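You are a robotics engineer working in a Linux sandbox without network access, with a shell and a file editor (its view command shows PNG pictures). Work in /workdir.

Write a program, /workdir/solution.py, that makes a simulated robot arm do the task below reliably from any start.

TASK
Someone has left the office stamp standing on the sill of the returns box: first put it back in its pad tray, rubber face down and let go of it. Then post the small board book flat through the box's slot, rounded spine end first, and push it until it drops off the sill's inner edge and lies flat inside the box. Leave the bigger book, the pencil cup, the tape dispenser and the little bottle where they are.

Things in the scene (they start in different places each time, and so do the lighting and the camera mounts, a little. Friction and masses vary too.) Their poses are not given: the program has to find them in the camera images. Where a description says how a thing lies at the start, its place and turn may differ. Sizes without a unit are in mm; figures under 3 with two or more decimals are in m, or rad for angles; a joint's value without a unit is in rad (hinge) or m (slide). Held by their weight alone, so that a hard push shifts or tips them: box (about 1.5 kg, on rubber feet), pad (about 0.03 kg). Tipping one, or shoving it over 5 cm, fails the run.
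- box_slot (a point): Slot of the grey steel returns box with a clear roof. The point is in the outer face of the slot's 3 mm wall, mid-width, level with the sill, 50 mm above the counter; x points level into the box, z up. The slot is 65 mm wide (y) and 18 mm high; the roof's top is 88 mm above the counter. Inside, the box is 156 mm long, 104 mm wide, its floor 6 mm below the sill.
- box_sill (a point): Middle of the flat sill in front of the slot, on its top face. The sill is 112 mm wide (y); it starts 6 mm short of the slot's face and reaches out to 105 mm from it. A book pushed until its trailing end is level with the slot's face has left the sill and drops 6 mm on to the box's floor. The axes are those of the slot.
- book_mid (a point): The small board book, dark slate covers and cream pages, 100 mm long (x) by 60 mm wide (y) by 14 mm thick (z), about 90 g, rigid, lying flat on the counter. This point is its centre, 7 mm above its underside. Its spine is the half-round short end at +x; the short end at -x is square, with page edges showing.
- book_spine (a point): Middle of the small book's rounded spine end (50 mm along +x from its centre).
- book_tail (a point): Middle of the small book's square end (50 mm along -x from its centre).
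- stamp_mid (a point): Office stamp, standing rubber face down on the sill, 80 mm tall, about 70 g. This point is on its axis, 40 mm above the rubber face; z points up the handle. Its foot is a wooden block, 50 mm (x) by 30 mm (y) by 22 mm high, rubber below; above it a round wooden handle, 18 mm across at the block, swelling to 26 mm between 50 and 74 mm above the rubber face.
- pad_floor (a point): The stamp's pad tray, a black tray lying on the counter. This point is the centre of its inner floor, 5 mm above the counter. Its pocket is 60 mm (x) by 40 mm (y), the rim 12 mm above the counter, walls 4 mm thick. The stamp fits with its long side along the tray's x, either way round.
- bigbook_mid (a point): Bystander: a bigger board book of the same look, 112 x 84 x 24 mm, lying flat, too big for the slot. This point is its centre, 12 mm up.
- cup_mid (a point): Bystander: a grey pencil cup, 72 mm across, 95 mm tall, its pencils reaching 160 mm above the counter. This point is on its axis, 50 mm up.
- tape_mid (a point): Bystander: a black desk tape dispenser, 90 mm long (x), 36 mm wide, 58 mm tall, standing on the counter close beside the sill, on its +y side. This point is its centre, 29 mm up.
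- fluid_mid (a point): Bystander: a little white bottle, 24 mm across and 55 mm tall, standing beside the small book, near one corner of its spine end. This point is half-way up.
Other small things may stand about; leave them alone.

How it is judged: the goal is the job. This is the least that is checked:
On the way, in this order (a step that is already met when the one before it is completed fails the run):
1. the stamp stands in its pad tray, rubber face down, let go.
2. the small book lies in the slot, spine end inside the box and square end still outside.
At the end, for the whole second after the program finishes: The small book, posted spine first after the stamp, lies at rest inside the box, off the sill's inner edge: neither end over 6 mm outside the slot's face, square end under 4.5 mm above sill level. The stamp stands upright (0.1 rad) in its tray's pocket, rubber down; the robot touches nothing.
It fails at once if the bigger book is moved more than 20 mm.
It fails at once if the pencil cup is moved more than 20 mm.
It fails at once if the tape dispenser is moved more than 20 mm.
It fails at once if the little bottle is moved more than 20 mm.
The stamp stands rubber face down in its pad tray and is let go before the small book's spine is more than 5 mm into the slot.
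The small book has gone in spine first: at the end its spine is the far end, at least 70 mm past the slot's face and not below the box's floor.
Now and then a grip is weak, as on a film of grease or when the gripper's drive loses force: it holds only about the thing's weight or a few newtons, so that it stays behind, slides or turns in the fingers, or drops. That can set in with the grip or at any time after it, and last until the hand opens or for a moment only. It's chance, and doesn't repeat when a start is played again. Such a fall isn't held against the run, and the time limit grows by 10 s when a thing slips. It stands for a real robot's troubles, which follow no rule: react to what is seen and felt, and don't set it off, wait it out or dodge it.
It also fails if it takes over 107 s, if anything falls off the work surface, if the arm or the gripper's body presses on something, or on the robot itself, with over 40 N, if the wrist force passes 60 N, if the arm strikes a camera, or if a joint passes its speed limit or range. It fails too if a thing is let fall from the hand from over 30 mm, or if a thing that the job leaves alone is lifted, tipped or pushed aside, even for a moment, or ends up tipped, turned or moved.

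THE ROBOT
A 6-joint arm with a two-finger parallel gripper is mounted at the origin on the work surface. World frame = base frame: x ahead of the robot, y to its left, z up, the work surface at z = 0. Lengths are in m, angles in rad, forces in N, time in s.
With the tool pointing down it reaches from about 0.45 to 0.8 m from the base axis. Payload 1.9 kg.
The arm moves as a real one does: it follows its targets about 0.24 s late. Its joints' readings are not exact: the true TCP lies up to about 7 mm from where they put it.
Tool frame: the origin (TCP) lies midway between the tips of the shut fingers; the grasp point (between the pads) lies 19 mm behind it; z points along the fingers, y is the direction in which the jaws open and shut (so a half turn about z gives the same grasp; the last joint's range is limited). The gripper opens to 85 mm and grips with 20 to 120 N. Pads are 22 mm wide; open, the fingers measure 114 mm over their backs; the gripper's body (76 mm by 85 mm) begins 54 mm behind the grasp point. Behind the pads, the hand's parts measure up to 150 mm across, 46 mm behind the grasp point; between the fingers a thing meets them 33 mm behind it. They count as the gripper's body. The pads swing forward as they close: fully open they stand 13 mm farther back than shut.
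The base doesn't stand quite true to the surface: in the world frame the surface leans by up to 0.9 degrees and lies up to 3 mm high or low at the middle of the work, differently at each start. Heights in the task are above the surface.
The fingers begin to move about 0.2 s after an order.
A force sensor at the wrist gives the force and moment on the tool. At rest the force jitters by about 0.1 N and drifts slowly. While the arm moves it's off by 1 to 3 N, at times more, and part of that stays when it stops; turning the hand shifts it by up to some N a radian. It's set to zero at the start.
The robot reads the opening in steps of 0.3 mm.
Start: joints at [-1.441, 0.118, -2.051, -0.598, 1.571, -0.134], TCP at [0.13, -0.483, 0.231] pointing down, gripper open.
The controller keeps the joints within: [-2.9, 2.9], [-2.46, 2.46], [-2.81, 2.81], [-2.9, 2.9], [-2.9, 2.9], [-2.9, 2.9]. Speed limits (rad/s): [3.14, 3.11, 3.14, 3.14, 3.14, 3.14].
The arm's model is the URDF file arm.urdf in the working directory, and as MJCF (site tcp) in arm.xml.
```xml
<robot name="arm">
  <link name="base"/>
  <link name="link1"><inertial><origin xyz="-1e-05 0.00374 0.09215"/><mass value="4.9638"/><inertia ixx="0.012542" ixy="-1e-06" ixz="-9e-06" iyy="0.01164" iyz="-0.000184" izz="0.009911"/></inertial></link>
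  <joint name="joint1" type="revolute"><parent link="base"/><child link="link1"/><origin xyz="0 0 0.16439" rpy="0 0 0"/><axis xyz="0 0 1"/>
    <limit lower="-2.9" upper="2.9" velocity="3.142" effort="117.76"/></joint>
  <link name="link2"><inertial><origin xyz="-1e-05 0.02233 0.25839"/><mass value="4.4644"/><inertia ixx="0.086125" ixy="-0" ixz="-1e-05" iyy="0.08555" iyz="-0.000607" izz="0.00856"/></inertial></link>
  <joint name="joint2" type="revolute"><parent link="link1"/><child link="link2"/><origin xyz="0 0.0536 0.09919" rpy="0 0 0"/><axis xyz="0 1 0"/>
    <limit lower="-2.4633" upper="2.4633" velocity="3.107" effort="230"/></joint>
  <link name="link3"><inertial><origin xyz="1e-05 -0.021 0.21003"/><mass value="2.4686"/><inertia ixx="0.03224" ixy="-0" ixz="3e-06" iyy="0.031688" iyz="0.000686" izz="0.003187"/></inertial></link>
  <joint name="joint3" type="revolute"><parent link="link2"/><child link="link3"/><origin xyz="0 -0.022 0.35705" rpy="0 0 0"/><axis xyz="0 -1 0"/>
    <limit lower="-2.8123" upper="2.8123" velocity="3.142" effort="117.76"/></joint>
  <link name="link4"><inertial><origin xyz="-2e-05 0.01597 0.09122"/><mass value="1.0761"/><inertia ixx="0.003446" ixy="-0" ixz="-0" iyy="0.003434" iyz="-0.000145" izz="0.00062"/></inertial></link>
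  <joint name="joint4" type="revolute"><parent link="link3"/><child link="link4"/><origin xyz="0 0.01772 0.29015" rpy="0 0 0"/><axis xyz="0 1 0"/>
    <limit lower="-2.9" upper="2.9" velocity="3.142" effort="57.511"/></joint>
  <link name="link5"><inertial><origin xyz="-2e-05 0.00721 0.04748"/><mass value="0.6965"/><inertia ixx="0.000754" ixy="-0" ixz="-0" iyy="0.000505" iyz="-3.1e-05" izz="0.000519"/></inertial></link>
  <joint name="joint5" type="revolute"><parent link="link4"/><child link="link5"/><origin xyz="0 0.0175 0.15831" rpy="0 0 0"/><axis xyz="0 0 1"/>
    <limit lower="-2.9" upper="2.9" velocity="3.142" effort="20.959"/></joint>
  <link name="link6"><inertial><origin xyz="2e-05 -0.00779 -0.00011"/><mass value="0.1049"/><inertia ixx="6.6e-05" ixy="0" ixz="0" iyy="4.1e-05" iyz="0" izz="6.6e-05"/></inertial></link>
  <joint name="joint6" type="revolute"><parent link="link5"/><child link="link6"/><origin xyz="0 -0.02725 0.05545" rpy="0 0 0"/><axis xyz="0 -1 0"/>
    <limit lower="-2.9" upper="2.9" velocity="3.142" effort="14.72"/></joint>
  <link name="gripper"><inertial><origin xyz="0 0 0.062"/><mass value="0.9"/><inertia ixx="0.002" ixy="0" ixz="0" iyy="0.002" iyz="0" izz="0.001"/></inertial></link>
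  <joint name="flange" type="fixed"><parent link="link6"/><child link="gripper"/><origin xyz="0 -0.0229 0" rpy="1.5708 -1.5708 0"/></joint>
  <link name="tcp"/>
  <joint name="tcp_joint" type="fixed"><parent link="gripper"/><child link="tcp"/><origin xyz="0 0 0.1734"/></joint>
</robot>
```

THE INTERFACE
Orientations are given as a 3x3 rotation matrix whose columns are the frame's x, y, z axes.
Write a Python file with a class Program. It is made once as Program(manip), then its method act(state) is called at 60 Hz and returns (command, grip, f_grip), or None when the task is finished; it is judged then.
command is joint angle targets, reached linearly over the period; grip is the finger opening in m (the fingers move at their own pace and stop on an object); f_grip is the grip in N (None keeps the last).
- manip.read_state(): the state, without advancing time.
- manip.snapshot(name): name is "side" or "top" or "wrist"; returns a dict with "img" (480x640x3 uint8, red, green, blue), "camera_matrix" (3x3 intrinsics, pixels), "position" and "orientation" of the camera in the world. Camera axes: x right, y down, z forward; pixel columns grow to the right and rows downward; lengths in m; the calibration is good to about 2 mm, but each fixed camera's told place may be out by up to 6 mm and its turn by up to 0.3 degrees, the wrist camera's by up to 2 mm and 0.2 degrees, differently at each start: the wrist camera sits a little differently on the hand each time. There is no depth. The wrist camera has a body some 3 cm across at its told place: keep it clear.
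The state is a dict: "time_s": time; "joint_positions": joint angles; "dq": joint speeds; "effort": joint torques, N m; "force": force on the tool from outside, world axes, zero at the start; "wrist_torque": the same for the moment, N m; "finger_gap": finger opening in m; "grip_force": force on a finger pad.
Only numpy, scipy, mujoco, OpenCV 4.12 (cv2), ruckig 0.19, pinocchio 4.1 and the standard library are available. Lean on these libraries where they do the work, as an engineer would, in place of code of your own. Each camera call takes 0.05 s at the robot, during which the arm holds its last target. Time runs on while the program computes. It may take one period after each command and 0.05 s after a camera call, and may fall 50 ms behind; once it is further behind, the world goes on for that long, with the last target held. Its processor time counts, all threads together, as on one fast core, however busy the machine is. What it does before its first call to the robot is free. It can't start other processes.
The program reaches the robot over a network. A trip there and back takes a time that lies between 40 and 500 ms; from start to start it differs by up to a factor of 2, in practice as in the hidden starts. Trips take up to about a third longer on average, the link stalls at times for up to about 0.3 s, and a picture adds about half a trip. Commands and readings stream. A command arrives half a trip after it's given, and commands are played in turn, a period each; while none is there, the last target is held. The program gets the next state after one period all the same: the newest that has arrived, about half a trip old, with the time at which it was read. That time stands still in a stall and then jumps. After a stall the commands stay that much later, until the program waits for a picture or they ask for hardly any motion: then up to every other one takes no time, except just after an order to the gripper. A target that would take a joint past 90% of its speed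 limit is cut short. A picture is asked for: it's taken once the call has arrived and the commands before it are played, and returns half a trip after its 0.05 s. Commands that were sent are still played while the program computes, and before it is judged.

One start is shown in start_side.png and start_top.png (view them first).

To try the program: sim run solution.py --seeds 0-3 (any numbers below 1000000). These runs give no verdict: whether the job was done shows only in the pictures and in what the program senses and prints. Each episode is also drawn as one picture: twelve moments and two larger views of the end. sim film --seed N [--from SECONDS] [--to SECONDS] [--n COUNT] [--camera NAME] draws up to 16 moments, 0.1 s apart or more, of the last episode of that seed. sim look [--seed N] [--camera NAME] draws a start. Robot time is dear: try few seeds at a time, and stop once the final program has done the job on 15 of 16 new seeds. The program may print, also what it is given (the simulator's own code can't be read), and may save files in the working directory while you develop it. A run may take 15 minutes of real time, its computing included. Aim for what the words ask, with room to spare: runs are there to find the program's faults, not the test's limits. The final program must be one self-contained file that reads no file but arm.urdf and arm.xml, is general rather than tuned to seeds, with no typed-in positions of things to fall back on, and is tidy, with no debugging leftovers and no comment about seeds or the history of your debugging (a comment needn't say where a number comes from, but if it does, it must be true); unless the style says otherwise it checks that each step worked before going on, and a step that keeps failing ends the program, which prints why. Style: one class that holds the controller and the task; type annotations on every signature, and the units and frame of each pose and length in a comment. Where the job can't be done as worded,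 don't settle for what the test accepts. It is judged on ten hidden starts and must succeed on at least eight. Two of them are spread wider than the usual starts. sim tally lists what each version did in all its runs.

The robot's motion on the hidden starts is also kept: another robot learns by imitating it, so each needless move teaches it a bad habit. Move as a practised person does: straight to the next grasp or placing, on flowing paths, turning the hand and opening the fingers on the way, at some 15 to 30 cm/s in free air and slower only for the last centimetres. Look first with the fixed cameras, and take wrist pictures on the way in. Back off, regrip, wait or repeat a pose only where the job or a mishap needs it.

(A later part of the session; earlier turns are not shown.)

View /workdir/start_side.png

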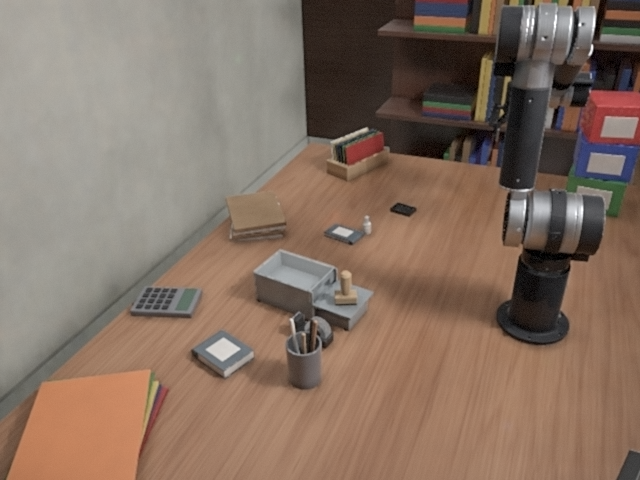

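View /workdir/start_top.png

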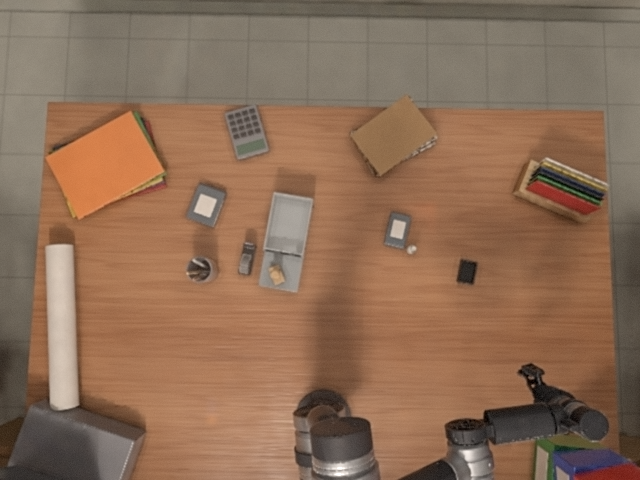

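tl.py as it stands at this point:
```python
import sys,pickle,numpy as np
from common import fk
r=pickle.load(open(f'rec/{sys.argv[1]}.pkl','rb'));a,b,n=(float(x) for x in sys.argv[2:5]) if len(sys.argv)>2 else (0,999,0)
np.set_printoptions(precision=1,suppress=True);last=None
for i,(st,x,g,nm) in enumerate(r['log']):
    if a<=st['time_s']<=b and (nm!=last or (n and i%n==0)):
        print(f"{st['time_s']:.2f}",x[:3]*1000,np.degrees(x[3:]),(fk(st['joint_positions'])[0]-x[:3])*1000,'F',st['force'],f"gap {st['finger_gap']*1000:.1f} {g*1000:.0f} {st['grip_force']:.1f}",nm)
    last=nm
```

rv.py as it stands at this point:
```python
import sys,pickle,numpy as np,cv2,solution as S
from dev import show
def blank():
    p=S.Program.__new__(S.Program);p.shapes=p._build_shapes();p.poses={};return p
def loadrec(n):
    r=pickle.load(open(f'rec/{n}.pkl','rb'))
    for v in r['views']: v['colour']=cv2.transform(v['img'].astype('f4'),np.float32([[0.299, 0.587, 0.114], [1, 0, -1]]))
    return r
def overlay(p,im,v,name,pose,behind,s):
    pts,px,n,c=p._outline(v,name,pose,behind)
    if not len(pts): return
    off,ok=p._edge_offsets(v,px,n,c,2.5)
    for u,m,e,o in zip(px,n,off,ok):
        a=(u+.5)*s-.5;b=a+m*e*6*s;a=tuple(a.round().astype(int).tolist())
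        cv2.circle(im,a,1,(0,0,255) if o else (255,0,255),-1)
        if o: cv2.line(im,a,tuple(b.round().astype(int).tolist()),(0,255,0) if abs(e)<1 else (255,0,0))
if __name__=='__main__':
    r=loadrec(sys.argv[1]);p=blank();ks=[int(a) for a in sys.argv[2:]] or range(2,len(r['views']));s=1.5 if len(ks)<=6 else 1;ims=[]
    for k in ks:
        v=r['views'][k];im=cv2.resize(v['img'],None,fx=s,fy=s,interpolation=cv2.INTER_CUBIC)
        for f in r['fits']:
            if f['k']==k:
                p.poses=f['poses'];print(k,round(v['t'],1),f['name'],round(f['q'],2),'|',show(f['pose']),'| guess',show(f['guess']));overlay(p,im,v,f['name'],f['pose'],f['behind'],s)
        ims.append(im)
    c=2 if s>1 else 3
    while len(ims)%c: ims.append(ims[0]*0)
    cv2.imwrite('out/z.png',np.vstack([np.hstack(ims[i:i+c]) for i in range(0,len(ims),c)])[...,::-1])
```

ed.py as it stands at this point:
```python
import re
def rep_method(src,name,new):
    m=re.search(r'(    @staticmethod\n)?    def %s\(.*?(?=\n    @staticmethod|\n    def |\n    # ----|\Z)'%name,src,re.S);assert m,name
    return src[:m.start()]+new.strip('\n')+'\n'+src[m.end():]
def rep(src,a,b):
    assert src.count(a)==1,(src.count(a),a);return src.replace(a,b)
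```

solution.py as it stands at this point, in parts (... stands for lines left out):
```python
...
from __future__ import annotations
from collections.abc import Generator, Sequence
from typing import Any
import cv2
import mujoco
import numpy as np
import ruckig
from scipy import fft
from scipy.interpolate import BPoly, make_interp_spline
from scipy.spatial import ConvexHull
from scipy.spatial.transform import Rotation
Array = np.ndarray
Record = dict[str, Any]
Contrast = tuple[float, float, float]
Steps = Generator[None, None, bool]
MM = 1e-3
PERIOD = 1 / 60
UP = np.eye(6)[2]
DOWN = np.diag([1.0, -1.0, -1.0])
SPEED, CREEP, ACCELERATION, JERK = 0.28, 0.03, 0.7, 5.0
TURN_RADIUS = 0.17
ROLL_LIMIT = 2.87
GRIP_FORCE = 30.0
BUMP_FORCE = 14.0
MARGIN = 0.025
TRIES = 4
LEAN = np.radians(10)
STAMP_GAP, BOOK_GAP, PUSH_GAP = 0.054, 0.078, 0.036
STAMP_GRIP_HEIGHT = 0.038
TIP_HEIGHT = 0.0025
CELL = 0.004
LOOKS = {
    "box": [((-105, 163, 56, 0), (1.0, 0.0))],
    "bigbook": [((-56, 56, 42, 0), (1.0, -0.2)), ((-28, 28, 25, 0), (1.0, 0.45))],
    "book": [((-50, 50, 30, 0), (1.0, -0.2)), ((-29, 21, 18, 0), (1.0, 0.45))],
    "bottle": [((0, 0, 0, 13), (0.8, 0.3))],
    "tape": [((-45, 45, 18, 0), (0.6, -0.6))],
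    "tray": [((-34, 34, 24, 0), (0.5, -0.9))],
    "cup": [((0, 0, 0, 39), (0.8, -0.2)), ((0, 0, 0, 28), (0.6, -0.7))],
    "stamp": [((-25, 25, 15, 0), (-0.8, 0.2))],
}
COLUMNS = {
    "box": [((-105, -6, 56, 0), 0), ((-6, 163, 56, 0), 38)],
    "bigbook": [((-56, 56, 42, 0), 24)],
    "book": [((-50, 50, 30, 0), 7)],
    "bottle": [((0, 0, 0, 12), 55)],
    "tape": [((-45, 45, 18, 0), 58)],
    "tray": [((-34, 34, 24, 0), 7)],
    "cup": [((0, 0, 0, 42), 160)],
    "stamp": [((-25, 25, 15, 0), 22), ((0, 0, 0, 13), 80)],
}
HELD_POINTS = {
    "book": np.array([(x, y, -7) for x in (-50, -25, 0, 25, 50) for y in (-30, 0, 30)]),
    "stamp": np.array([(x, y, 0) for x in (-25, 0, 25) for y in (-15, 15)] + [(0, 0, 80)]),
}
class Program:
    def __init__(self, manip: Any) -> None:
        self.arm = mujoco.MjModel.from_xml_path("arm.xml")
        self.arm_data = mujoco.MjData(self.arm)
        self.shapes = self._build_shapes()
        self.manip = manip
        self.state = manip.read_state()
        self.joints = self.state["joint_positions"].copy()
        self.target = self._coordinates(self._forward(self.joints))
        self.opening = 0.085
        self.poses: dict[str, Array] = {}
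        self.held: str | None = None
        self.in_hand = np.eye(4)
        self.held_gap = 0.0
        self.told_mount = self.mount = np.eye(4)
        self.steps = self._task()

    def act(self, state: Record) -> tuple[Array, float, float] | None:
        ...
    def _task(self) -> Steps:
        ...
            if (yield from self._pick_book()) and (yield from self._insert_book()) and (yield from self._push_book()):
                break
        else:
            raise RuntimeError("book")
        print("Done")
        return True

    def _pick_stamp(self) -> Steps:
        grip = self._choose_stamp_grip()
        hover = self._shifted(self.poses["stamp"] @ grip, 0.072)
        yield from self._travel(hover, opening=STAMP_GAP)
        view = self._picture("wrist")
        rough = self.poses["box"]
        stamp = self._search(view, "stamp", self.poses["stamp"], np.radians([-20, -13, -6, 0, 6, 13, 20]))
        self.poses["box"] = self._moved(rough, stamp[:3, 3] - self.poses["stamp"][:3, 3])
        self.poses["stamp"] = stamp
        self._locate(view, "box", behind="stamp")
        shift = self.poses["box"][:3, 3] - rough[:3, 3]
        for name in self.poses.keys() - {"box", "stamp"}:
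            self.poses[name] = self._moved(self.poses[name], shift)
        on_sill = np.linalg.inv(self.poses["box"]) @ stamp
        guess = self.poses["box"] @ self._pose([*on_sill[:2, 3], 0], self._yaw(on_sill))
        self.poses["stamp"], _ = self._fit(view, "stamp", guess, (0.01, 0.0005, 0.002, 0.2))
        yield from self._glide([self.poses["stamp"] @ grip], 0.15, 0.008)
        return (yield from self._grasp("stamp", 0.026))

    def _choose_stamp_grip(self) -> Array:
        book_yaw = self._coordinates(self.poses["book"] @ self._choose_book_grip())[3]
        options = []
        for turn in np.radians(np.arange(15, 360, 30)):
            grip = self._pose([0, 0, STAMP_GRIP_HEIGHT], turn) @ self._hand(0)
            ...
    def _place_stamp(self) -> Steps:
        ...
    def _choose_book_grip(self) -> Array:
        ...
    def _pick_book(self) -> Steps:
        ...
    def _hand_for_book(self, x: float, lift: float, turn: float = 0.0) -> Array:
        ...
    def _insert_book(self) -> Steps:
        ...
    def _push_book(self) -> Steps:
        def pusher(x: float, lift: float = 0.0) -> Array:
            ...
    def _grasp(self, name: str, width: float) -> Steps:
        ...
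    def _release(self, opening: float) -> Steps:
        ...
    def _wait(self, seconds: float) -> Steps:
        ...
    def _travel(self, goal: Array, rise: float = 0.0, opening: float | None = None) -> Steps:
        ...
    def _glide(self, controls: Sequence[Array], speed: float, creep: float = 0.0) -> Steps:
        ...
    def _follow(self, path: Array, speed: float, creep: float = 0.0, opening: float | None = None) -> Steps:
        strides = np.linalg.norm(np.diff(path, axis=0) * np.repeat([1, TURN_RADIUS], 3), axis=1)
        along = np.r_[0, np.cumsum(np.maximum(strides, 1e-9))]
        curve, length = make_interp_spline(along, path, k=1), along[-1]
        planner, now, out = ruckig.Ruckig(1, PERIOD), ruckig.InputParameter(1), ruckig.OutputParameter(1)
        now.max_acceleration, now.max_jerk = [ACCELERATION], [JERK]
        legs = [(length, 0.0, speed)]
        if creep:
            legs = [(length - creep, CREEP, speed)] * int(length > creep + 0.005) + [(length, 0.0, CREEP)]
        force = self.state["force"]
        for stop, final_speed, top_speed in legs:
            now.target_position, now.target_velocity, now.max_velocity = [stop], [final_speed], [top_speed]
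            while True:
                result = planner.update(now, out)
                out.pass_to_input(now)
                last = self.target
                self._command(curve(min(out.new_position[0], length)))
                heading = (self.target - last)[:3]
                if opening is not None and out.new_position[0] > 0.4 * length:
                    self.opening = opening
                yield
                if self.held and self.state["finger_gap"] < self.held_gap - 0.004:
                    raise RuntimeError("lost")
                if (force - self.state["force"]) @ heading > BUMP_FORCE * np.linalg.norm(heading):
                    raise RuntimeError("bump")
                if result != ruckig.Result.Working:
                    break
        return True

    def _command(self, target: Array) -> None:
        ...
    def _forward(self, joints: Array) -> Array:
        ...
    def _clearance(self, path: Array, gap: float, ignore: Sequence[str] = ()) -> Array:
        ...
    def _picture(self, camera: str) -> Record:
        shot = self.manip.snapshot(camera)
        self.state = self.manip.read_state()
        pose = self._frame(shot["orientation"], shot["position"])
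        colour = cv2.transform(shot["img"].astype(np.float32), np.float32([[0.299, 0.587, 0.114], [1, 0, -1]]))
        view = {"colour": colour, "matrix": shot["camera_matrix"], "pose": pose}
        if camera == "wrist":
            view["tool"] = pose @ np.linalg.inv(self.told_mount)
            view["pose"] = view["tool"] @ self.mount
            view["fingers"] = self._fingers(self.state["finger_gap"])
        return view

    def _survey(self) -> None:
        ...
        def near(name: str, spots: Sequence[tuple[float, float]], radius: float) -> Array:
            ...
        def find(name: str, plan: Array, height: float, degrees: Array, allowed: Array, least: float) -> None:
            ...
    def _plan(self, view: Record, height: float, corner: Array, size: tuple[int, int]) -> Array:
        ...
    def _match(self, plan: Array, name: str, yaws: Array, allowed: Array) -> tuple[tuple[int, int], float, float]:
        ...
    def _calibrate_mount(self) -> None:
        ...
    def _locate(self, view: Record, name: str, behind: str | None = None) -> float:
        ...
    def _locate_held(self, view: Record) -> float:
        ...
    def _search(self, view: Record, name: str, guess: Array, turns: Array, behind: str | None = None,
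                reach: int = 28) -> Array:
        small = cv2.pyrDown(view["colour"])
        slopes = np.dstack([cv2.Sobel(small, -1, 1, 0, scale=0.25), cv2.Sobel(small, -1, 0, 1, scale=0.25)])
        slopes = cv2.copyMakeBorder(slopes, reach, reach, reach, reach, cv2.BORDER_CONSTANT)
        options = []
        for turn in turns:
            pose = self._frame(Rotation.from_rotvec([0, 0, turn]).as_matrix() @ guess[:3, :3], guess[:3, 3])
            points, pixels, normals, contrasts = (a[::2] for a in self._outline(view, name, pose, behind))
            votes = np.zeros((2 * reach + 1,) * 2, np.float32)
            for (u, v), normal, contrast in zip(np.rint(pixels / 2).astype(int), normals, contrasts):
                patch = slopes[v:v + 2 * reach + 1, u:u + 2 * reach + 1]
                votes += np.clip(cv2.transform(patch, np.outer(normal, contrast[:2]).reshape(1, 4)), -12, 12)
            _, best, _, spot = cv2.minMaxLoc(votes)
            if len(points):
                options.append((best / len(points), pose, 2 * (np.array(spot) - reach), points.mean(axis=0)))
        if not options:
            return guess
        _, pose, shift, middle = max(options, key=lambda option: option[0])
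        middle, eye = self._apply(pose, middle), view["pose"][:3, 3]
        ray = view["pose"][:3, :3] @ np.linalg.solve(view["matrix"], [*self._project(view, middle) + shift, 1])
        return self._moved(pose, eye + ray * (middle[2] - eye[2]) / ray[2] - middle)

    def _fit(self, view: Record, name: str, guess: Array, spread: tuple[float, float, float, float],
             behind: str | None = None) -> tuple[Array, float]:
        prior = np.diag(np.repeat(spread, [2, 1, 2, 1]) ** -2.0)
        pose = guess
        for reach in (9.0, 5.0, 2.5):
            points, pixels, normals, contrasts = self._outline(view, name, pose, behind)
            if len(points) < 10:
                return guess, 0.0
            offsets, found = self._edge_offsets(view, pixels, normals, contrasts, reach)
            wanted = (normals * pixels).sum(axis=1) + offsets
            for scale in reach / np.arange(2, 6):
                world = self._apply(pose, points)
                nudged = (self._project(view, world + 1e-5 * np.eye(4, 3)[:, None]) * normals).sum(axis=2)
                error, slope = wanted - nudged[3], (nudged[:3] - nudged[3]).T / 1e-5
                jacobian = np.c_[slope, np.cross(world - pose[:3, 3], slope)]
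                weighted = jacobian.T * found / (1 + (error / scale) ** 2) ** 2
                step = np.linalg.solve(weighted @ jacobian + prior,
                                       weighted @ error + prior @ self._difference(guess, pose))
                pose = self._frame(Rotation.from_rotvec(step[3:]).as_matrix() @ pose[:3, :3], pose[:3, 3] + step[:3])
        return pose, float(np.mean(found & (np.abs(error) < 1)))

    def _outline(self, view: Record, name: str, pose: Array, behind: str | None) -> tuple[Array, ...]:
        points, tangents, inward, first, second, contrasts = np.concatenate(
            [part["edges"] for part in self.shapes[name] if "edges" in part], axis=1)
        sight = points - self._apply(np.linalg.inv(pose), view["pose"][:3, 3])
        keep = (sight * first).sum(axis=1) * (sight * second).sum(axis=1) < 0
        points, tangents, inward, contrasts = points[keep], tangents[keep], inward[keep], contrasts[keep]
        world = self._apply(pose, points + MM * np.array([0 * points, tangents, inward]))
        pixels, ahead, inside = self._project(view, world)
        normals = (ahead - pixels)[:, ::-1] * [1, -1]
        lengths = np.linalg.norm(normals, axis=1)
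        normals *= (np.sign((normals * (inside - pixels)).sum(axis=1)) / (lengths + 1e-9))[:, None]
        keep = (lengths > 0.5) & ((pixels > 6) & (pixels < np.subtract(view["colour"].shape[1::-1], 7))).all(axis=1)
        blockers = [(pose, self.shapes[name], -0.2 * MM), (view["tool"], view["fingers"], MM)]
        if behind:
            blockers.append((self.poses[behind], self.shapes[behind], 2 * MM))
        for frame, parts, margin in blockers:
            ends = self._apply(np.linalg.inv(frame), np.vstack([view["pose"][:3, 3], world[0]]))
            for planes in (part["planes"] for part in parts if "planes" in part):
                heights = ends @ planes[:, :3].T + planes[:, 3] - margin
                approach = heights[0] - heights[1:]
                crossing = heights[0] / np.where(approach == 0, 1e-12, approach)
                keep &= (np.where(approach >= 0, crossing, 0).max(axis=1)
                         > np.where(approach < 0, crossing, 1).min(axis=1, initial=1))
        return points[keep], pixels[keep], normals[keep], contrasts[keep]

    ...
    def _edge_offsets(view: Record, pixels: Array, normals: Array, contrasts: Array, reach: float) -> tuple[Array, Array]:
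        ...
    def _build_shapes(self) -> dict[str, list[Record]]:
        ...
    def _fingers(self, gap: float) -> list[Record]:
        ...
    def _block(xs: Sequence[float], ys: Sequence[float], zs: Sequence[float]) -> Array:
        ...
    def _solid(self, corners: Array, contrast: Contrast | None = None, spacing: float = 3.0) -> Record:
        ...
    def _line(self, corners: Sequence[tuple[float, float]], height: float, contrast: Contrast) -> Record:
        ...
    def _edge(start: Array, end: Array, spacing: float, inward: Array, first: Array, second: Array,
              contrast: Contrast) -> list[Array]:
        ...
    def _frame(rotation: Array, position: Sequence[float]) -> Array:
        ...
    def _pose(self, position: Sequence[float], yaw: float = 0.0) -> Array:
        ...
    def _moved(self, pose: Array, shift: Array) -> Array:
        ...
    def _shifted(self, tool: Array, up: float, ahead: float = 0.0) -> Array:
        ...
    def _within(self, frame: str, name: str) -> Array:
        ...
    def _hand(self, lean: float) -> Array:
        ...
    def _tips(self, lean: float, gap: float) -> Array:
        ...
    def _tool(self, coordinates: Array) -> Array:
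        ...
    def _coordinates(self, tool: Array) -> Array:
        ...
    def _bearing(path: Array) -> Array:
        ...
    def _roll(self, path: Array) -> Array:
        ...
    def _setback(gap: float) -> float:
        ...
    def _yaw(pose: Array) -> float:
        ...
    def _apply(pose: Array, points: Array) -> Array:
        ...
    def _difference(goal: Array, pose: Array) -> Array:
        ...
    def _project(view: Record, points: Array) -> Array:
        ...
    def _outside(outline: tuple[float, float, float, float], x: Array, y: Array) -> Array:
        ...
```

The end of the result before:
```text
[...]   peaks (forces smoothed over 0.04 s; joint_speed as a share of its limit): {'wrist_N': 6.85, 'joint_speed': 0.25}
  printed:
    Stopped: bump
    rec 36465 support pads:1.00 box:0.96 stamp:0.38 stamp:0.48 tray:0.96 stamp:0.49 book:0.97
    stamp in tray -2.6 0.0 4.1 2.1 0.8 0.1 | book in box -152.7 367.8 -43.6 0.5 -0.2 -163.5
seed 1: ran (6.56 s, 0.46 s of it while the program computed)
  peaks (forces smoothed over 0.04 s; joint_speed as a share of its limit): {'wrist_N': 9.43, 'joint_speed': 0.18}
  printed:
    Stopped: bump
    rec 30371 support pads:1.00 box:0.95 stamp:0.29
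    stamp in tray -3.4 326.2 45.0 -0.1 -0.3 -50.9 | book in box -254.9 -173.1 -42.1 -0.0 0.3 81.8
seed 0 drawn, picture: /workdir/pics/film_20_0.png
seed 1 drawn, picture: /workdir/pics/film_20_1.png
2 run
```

```bash
cd /workdir; python tl.py 30371 4.5 99 3 | tail -8;  python tl.py 36465 15 99 1 | tail -8; python rv.py 36465 2 3 4 5
```

View /workdir/out/z.png

```text
4.75 [583.  -56.9 116.2] [20.7 -0.   0.2] [-9.6  0.5 42.6] F [0.5 1.9 0.8] gap 54.1 54 0.0 _pick_stamp/_glide/_follow
4.80 [584.6 -57.  110.1] [21.5 -0.   0.2] [-10.2   0.5  46.5] F [0.1 1.7 1. ] gap 54.1 54 0.0 _pick_stamp/_glide/_follow
4.85 [585.8 -57.1 105.2] [22.2 -0.   0.2] [-10.2   0.5  48.1] F [0.8 2.  0.8] gap 54.1 54 0.0 _pick_stamp/_glide/_follow
4.90 [586.7 -57.2 101.8] [22.6 -0.   0.2] [-9.7  0.3 46.9] F [0.2 1.9 0.6] gap 54.1 54 0.0 _pick_stamp/_glide/_follow
4.95 [587.2 -57.2  99.6] [22.9 -0.   0.3] [-9.   0.2 43.4] F [-0.7  0.8  0.1] gap 54.1 54 0.0 _pick_stamp/_glide/_follow
5.01 [587.6 -57.2  98.1] [23.1 -0.   0.3] [-8.1  0.1 37.3] F [-0.5  1.5  0.8] gap 54.1 54 0.0 _pick_stamp/_glide/_follow
5.05 [587.9 -57.3  96.7] [23.3 -0.   0.3] [-7.4  0.  33.1] F [-1.   1.5 -0. ] gap 54.1 54 0.0 _pick_stamp/_glide/_follow
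5.10 [588.2 -57.3  95.8] [23.4 -0.   0.3] [-6.1 -0.4 28. ] F [ 0.5 -3.4 16.1] gap 54.1 54 6.6 
15.49 [517.7 394.    8.8] [177.4  -9.8  -0.1] [0.1 0.1 0.7] F [ 1.  -2.6 -0.3] gap 71.0 0 0.0 _pick_book/_grasp
15.52 [517.7 394.    8.8] [177.4  -9.8  -0.1] [0.1 0.1 0.7] F [ 0.8 -2.7 -0.3] gap 67.7 0 0.0 _pick_book/_grasp
15.53 [517.7 394.    8.8] [177.4  -9.8  -0.1] [0.1 0.1 0.6] F [ 1.  -2.6 -0.4] gap 65.4 0 0.0 _pick_book/_grasp
15.54 [517.7 394.    8.8] [177.4  -9.8  -0.1] [0.1 0.1 0.6] F [ 1.  -2.6 -0.3] gap 64.1 0 0.0 _pick_book/_grasp
15.57 [517.7 394.    8.8] [177.4  -9.8  -0.1] [0.2 0.  0.5] F [ 0.3 -4.4  2.8] gap 60.4 0 1.7 _pick_book/_grasp
15.57 [517.7 394.    8.8] [177.4  -9.8  -0.1] [0.2 0.1 0.6] F [-3.  -4.2 21.9] gap 59.4 0 18.3 _insert_book/_travel/_follow
15.60 [517.7 394.    8.9] [177.4  -9.8  -0.1] [0.4 0.2 0.8] F [-0.5 -4.4 15.7] gap 58.8 0 34.1 _insert_book/_travel/_follow
15.62 [517.7 394.    8.9] [177.4  -9.8  -0.1] [0.5 0.3 0.8] F [ 0.3 -3.5  4.9] gap 58.8 0 32.4 
2 4.0 box 0.96 | 541.4 -4.1 56.0 0.7 -0.3 -19.2 | guess 540.4 -5.8 50.0 0.0 0.0 -20.0
2 4.0 stamp 0.38 | 483.0 15.1 55.7 -0.7 -0.3 114.3 | guess 483.3 14.4 55.7 -0.7 -0.3 120.0
3 8.0 stamp 0.48 | 613.5 -343.6 68.0 -1.1 -0.0 143.3 | guess 610.6 -345.9 65.9 -0.2 -0.1 143.1
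3 8.0 tray 0.96 | 626.6 -358.2 7.9 0.3 0.1 140.5 | guess 628.1 -358.1 11.0 0.0 0.0 140.0
4 9.7 stamp 0.49 | 628.6 -359.8 12.0 2.4 0.9 140.6 | guess 626.6 -358.2 8.6 0.3 0.1 140.5
5 14.0 book 0.97 | 518.5 393.9 16.4 -0.1 0.2 177.3 | guess 519.2 394.1 13.0 0.0 0.0 176.0
```

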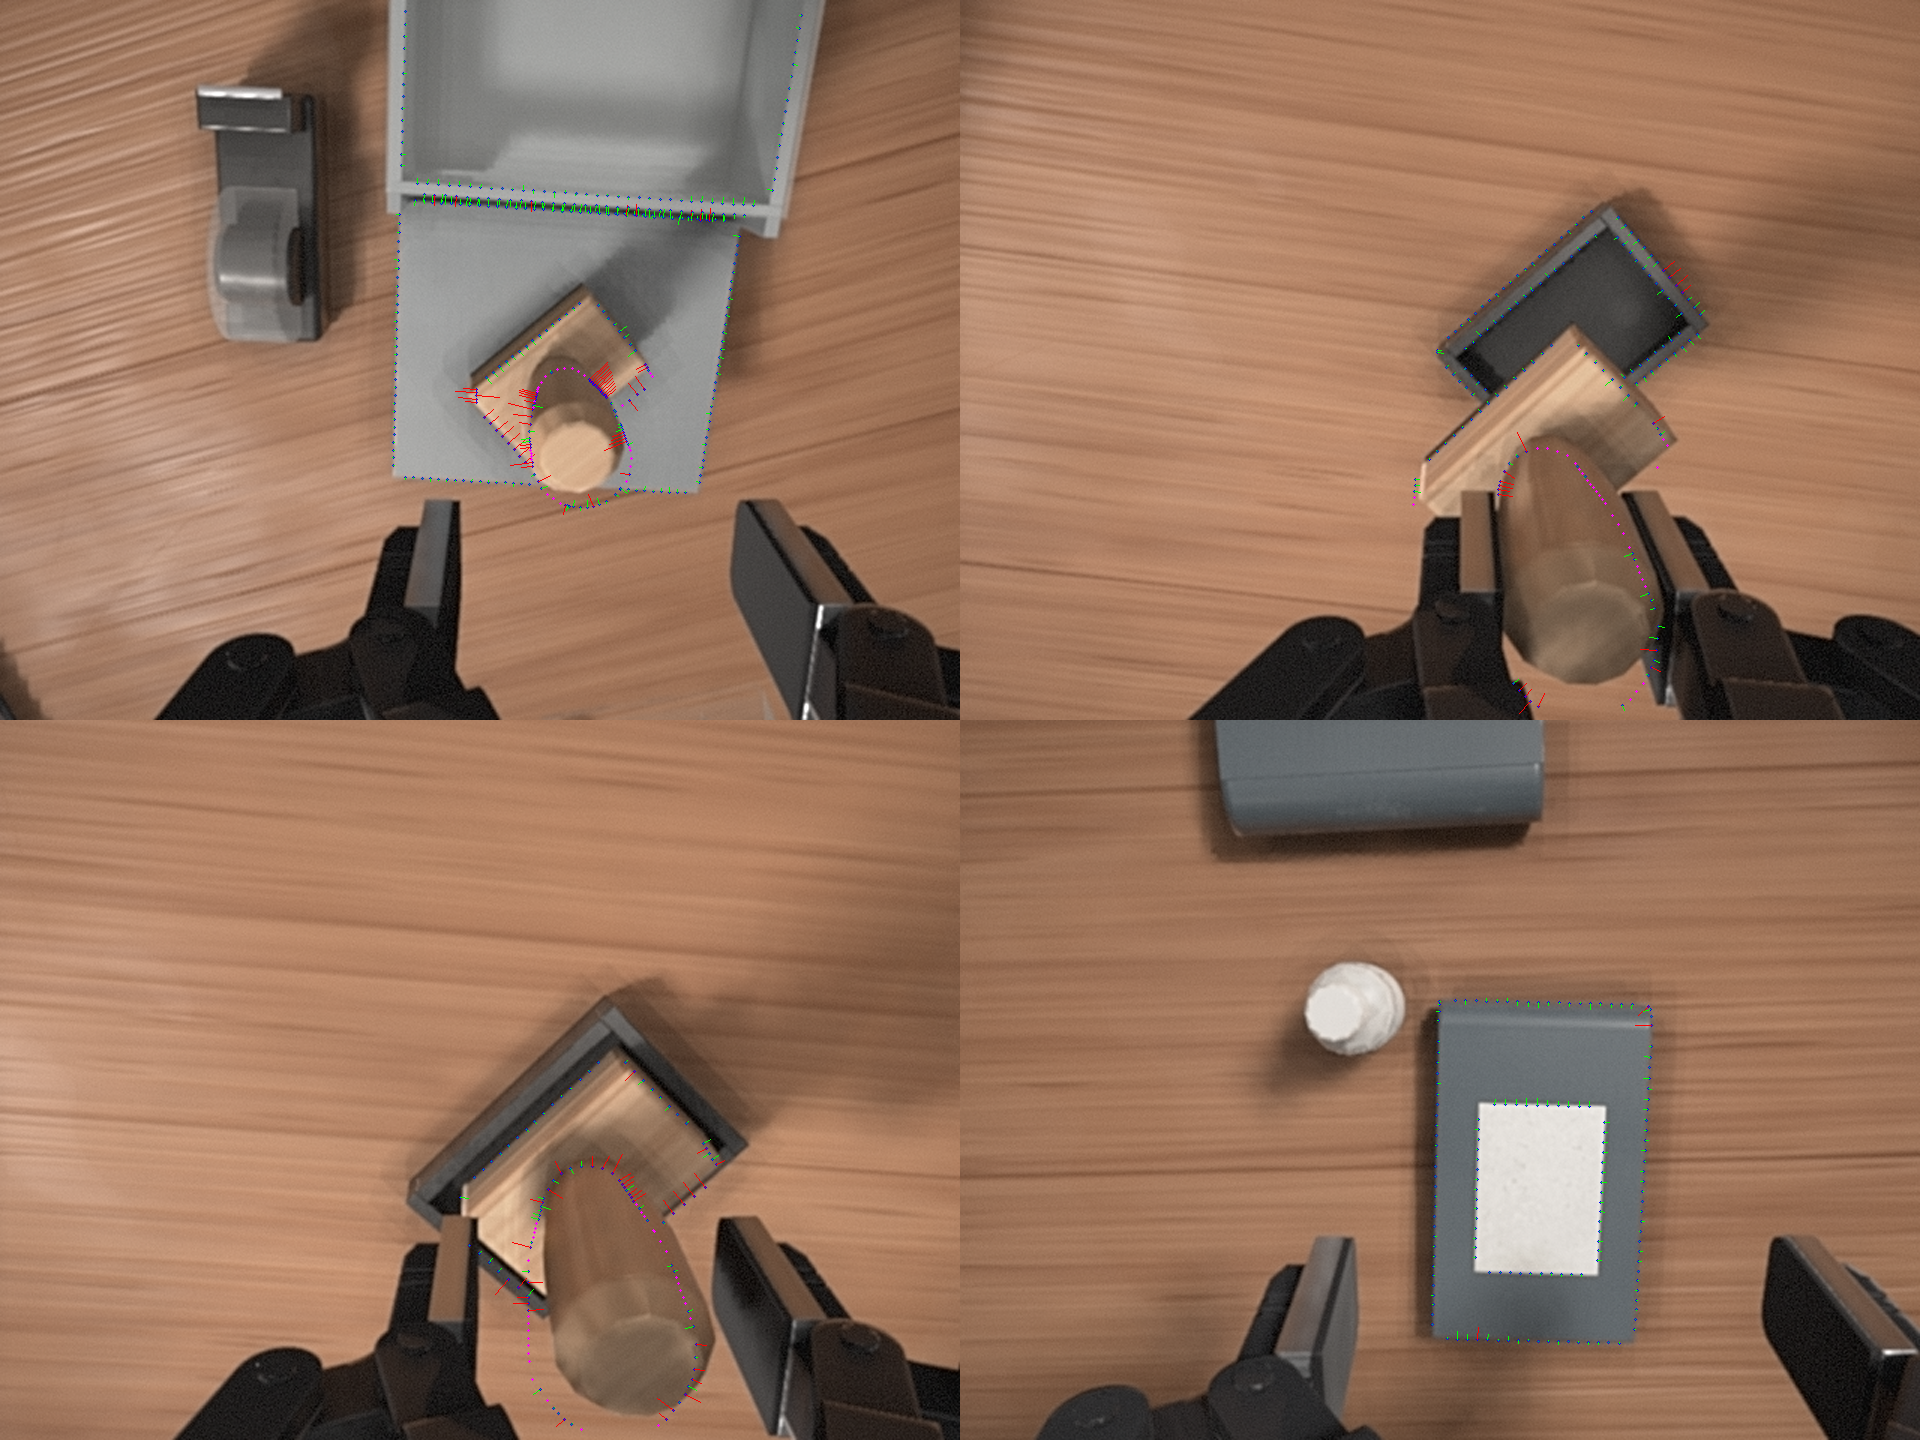

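```bash
cd /workdir; python - <<'E'
from ed import *
s=open('solution.py').read()
s=rep(s,'''        blockers = [(pose, self.shapes[name], -0.2 * MM), (view["tool"], view["fingers"], MM)]
        if behind:
            blockers.append((self.poses[behind], self.shapes[behind], 2 * MM))
        for frame, parts, margin in blockers:
''','''        blockers = [(pose, self.shapes[name], -0.2 * MM, 2 if name == "stamp" else 1), (view["tool"], view["fingers"], MM, 1)]
        if behind:
            blockers.append((self.poses[behind], self.shapes[behind], 2 * MM, 1))
        for frame, parts, margin, depth in blockers:
''')
s=rep(s,'np.where(approach < 0, crossing, 1).min(axis=1, initial=1)','np.where(approach < 0, crossing, depth).min(axis=1, initial=depth)')
s=rep(s,'''np.clip(cv2.transform(patch, np.outer(normal, contrast[:2]).reshape(1, 4)), -12, 12)''','''cv2.transform(patch, np.outer(normal, contrast[:2]).reshape(1, 4))''')
s=rep(s,'''        slopes = cv2.copyMakeBorder(''','''        for channel in range(2):
            slopes[..., channel::2] /= 10 + np.linalg.norm(slopes[..., channel::2], axis=2, keepdims=True)
        slopes = cv2.copyMakeBorder(''')
s=rep_method(s,'_pick_stamp','''
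    def _pick_stamp(self) -> Steps:
        grip = self._choose_stamp_grip()
        hover = self._shifted(self.poses["stamp"] @ grip, 0.072)
        yield from self._travel(hover, opening=STAMP_GAP)
        view = self._picture("wrist")
        rough = self.poses["box"]
        self._locate(view, "box", behind="stamp")
        shift = self.poses["box"][:3, 3] - rough[:3, 3]
        for name in self.poses.keys() - {"box", "stamp"}:
            self.poses[name] = self._moved(self.poses[name], shift)
        guess = self.poses["box"] @ np.linalg.inv(rough) @ self.poses["stamp"]
        guess = self._search(view, "stamp", guess, np.radians(np.arange(-20, 21, 5)))
        self.poses["stamp"], support = self._fit(view, "stamp", guess, (0.01, 0.0003, 0.002, 0.2))
        if support < 0.6:
            raise RuntimeError("unseen")
        yield from self._glide([self._shifted(self.poses["stamp"] @ grip, h) for h in (0.06, 0.04, 0)], 0.15, 0.008)
        return (yield from self._grasp("stamp", 0.026))
''')
s=rep(s,'''        force = self.state["force"]
''','')
s=rep(s,'(force - self.state["force"]) @ heading','(self.free_force - self.state["force"]) @ heading')
s=rep(s,'''        self.held_gap = 0.0
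''','''        self.held_gap = 0.0
        self.free_force = np.zeros(3)
''')
s=rep(s,'''        if camera == "wrist":
''','''        if camera == "wrist":
            self.free_force = self.state["force"]
''')
open('solution.py','w').write(s)
E
cat > t5.py <<'E'
from rv import *
import time
p=blank();rng=np.random.default_rng(0);ims=[]
for n in('36465','30371'):
    r=loadrec(n);v=r['views'][2];f=r['fits'][1];p.poses=dict(f['poses']);B=f['pose']
    st=p.poses['stamp'].copy();st[2,3]=B[2,3];out=[]
    for i in range(8):
        g=p._moved(st@p._pose([0,0,0],rng.uniform(-.2,.2)),np.r_[rng.uniform(-.008,.008,2),0]);t=time.process_time()
        g=p._search(v,'stamp',g,np.radians(np.arange(-20,21,5)));T,q=p._fit(v,'stamp',g,(.01,.0003,.002,.2));print(show(g),'|',show(T),round(q,2),round(time.process_time()-t,3))
    im=cv2.resize(v['img'],None,fx=3,fy=3,interpolation=cv2.INTER_CUBIC);overlay(p,im,v,'stamp',T,None,3);overlay(p,im,v,'box',B,None,3);ims.append(im[250:1150,600:1600])
cv2.imwrite('out/z.png',np.hstack(ims)[...,::-1])
E
python t5.py
```

View /workdir/out/z.png

```text
487.1 15.7 56.0 0.0 0.0 113.1 | 487.6 16.0 56.0 -0.0 -0.0 116.2 0.62 0.07
487.9 15.5 56.0 0.0 0.0 118.9 | 487.6 16.0 56.0 -0.0 -0.0 116.2 0.61 0.069
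488.2 15.8 56.0 0.0 0.0 112.4 | 487.6 16.0 56.0 -0.0 -0.0 116.1 0.64 0.063
488.1 16.0 56.0 0.0 0.0 115.0 | 487.6 16.0 56.0 -0.0 -0.0 116.3 0.65 0.059
486.6 16.4 56.0 0.0 0.0 118.2 | 487.6 16.0 56.0 -0.0 -0.0 116.3 0.61 0.07
487.3 15.6 56.0 0.0 0.0 112.6 | 487.6 16.0 56.0 -0.0 -0.0 116.2 0.6 0.061
487.7 15.9 56.0 0.0 0.0 115.4 | 487.6 15.9 56.0 -0.0 -0.0 116.5 0.69 0.072
487.8 15.4 56.0 0.0 0.0 116.4 | 487.6 15.9 56.0 -0.0 -0.0 116.4 0.66 0.071
578.6 -74.8 52.6 0.0 0.0 108.6 | 580.2 -74.8 52.6 0.0 -0.0 114.5 0.79 0.066
581.1 -74.4 52.6 0.0 0.0 117.0 | 580.3 -74.8 52.6 0.0 -0.0 115.1 0.74 0.059
581.1 -74.8 52.6 0.0 0.0 115.3 | 580.3 -74.8 52.6 0.0 -0.0 114.9 0.75 0.062
580.2 -74.8 52.6 0.0 0.0 116.1 | 580.1 -74.9 52.6 0.0 -0.0 114.2 0.75 0.066
581.5 -73.5 52.6 0.0 0.0 115.7 | 580.2 -74.8 52.6 0.0 -0.0 114.8 0.75 0.065
580.9 -74.7 52.6 0.0 0.0 112.7 | 580.2 -74.8 52.6 0.0 -0.0 114.7 0.78 0.058
580.5 -75.3 52.6 0.0 0.0 113.2 | 580.2 -74.8 52.6 0.0 -0.0 114.7 0.79 0.065
580.5 -74.7 52.6 0.0 0.0 114.9 | 580.2 -74.8 52.6 0.0 -0.0 114.7 0.76 0.064
```

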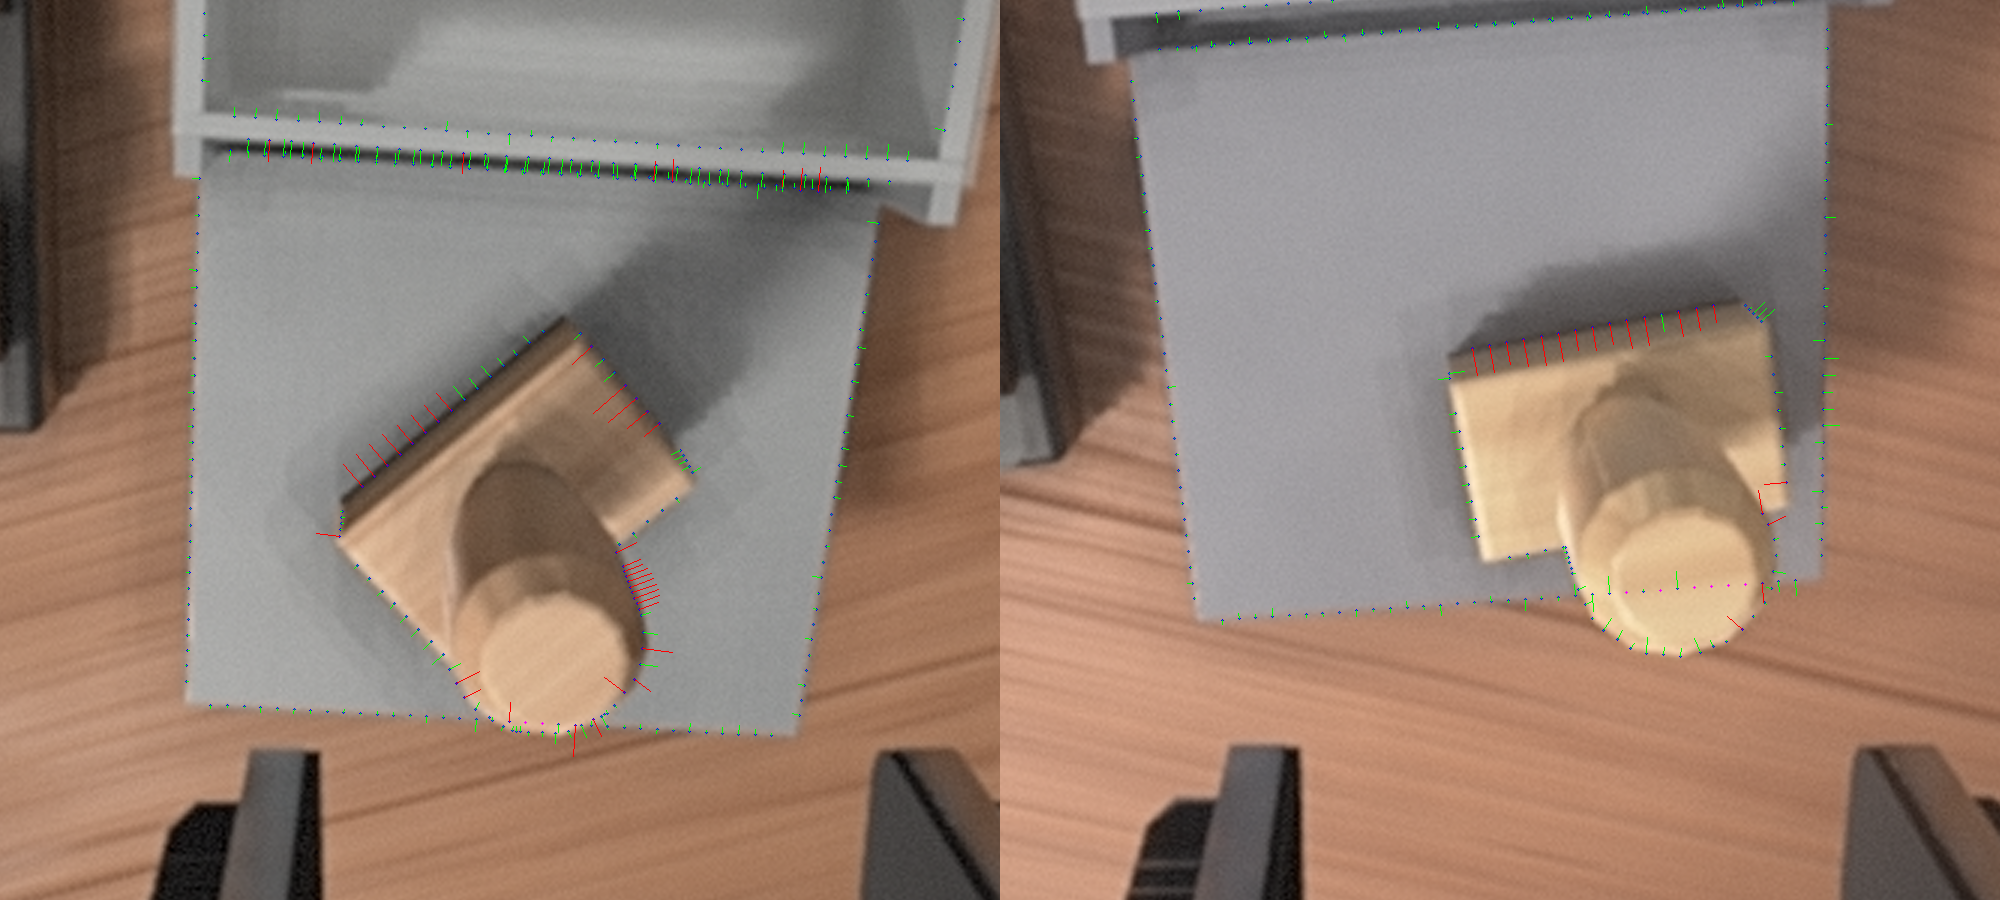

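```bash
cd /workdir; sed -i 's/np.abs(error) < 1)/np.abs(error) < 1.5)/' solution.py; sim run dev.py --seeds 0-1
```

```text
seed 0: ran (26.02 s, 0.4 s of it while the program computed)
  peaks (forces smoothed over 0.04 s; joint_speed as a share of its limit): {'wrist_N': 6.88, 'joint_speed': 0.36}
  printed:
    Done
    rec 36465 support pads:1.00 box:0.99 stamp:0.94 stamp:0.94 tray:0.99 stamp:0.90 book:1.00 book:0.99 box:1.00 book:0.93 book:0.87
    stamp in tray -0.5 1.0 -0.5 0.8 -0.4 1.9 | book in box 48.0 -0.9 1.9 -0.1 0.0 0.1
seed 1: ran (23.97 s, 0.32 s of it while the program computed)
  peaks (forces smoothed over 0.04 s; joint_speed as a share of its limit): {'wrist_N': 8.43, 'joint_speed': 0.5}
  printed:
    Done
    rec 30371 support pads:1.00 box:0.97 stamp:0.99 stamp:0.73 tray:0.91 stamp:0.79 book:1.00 book:0.92 box:0.97 book:0.93 book:0.92
    stamp in tray -0.9 1.8 -1.2 2.0 -0.4 1.7 | book in box 47.9 2.6 -0.4 -0.1 -0.1 0.3
seed 0 drawn, picture: /workdir/pics/film_22_0.png
seed 1 drawn, picture: /workdir/pics/film_22_1.png
2 run
```

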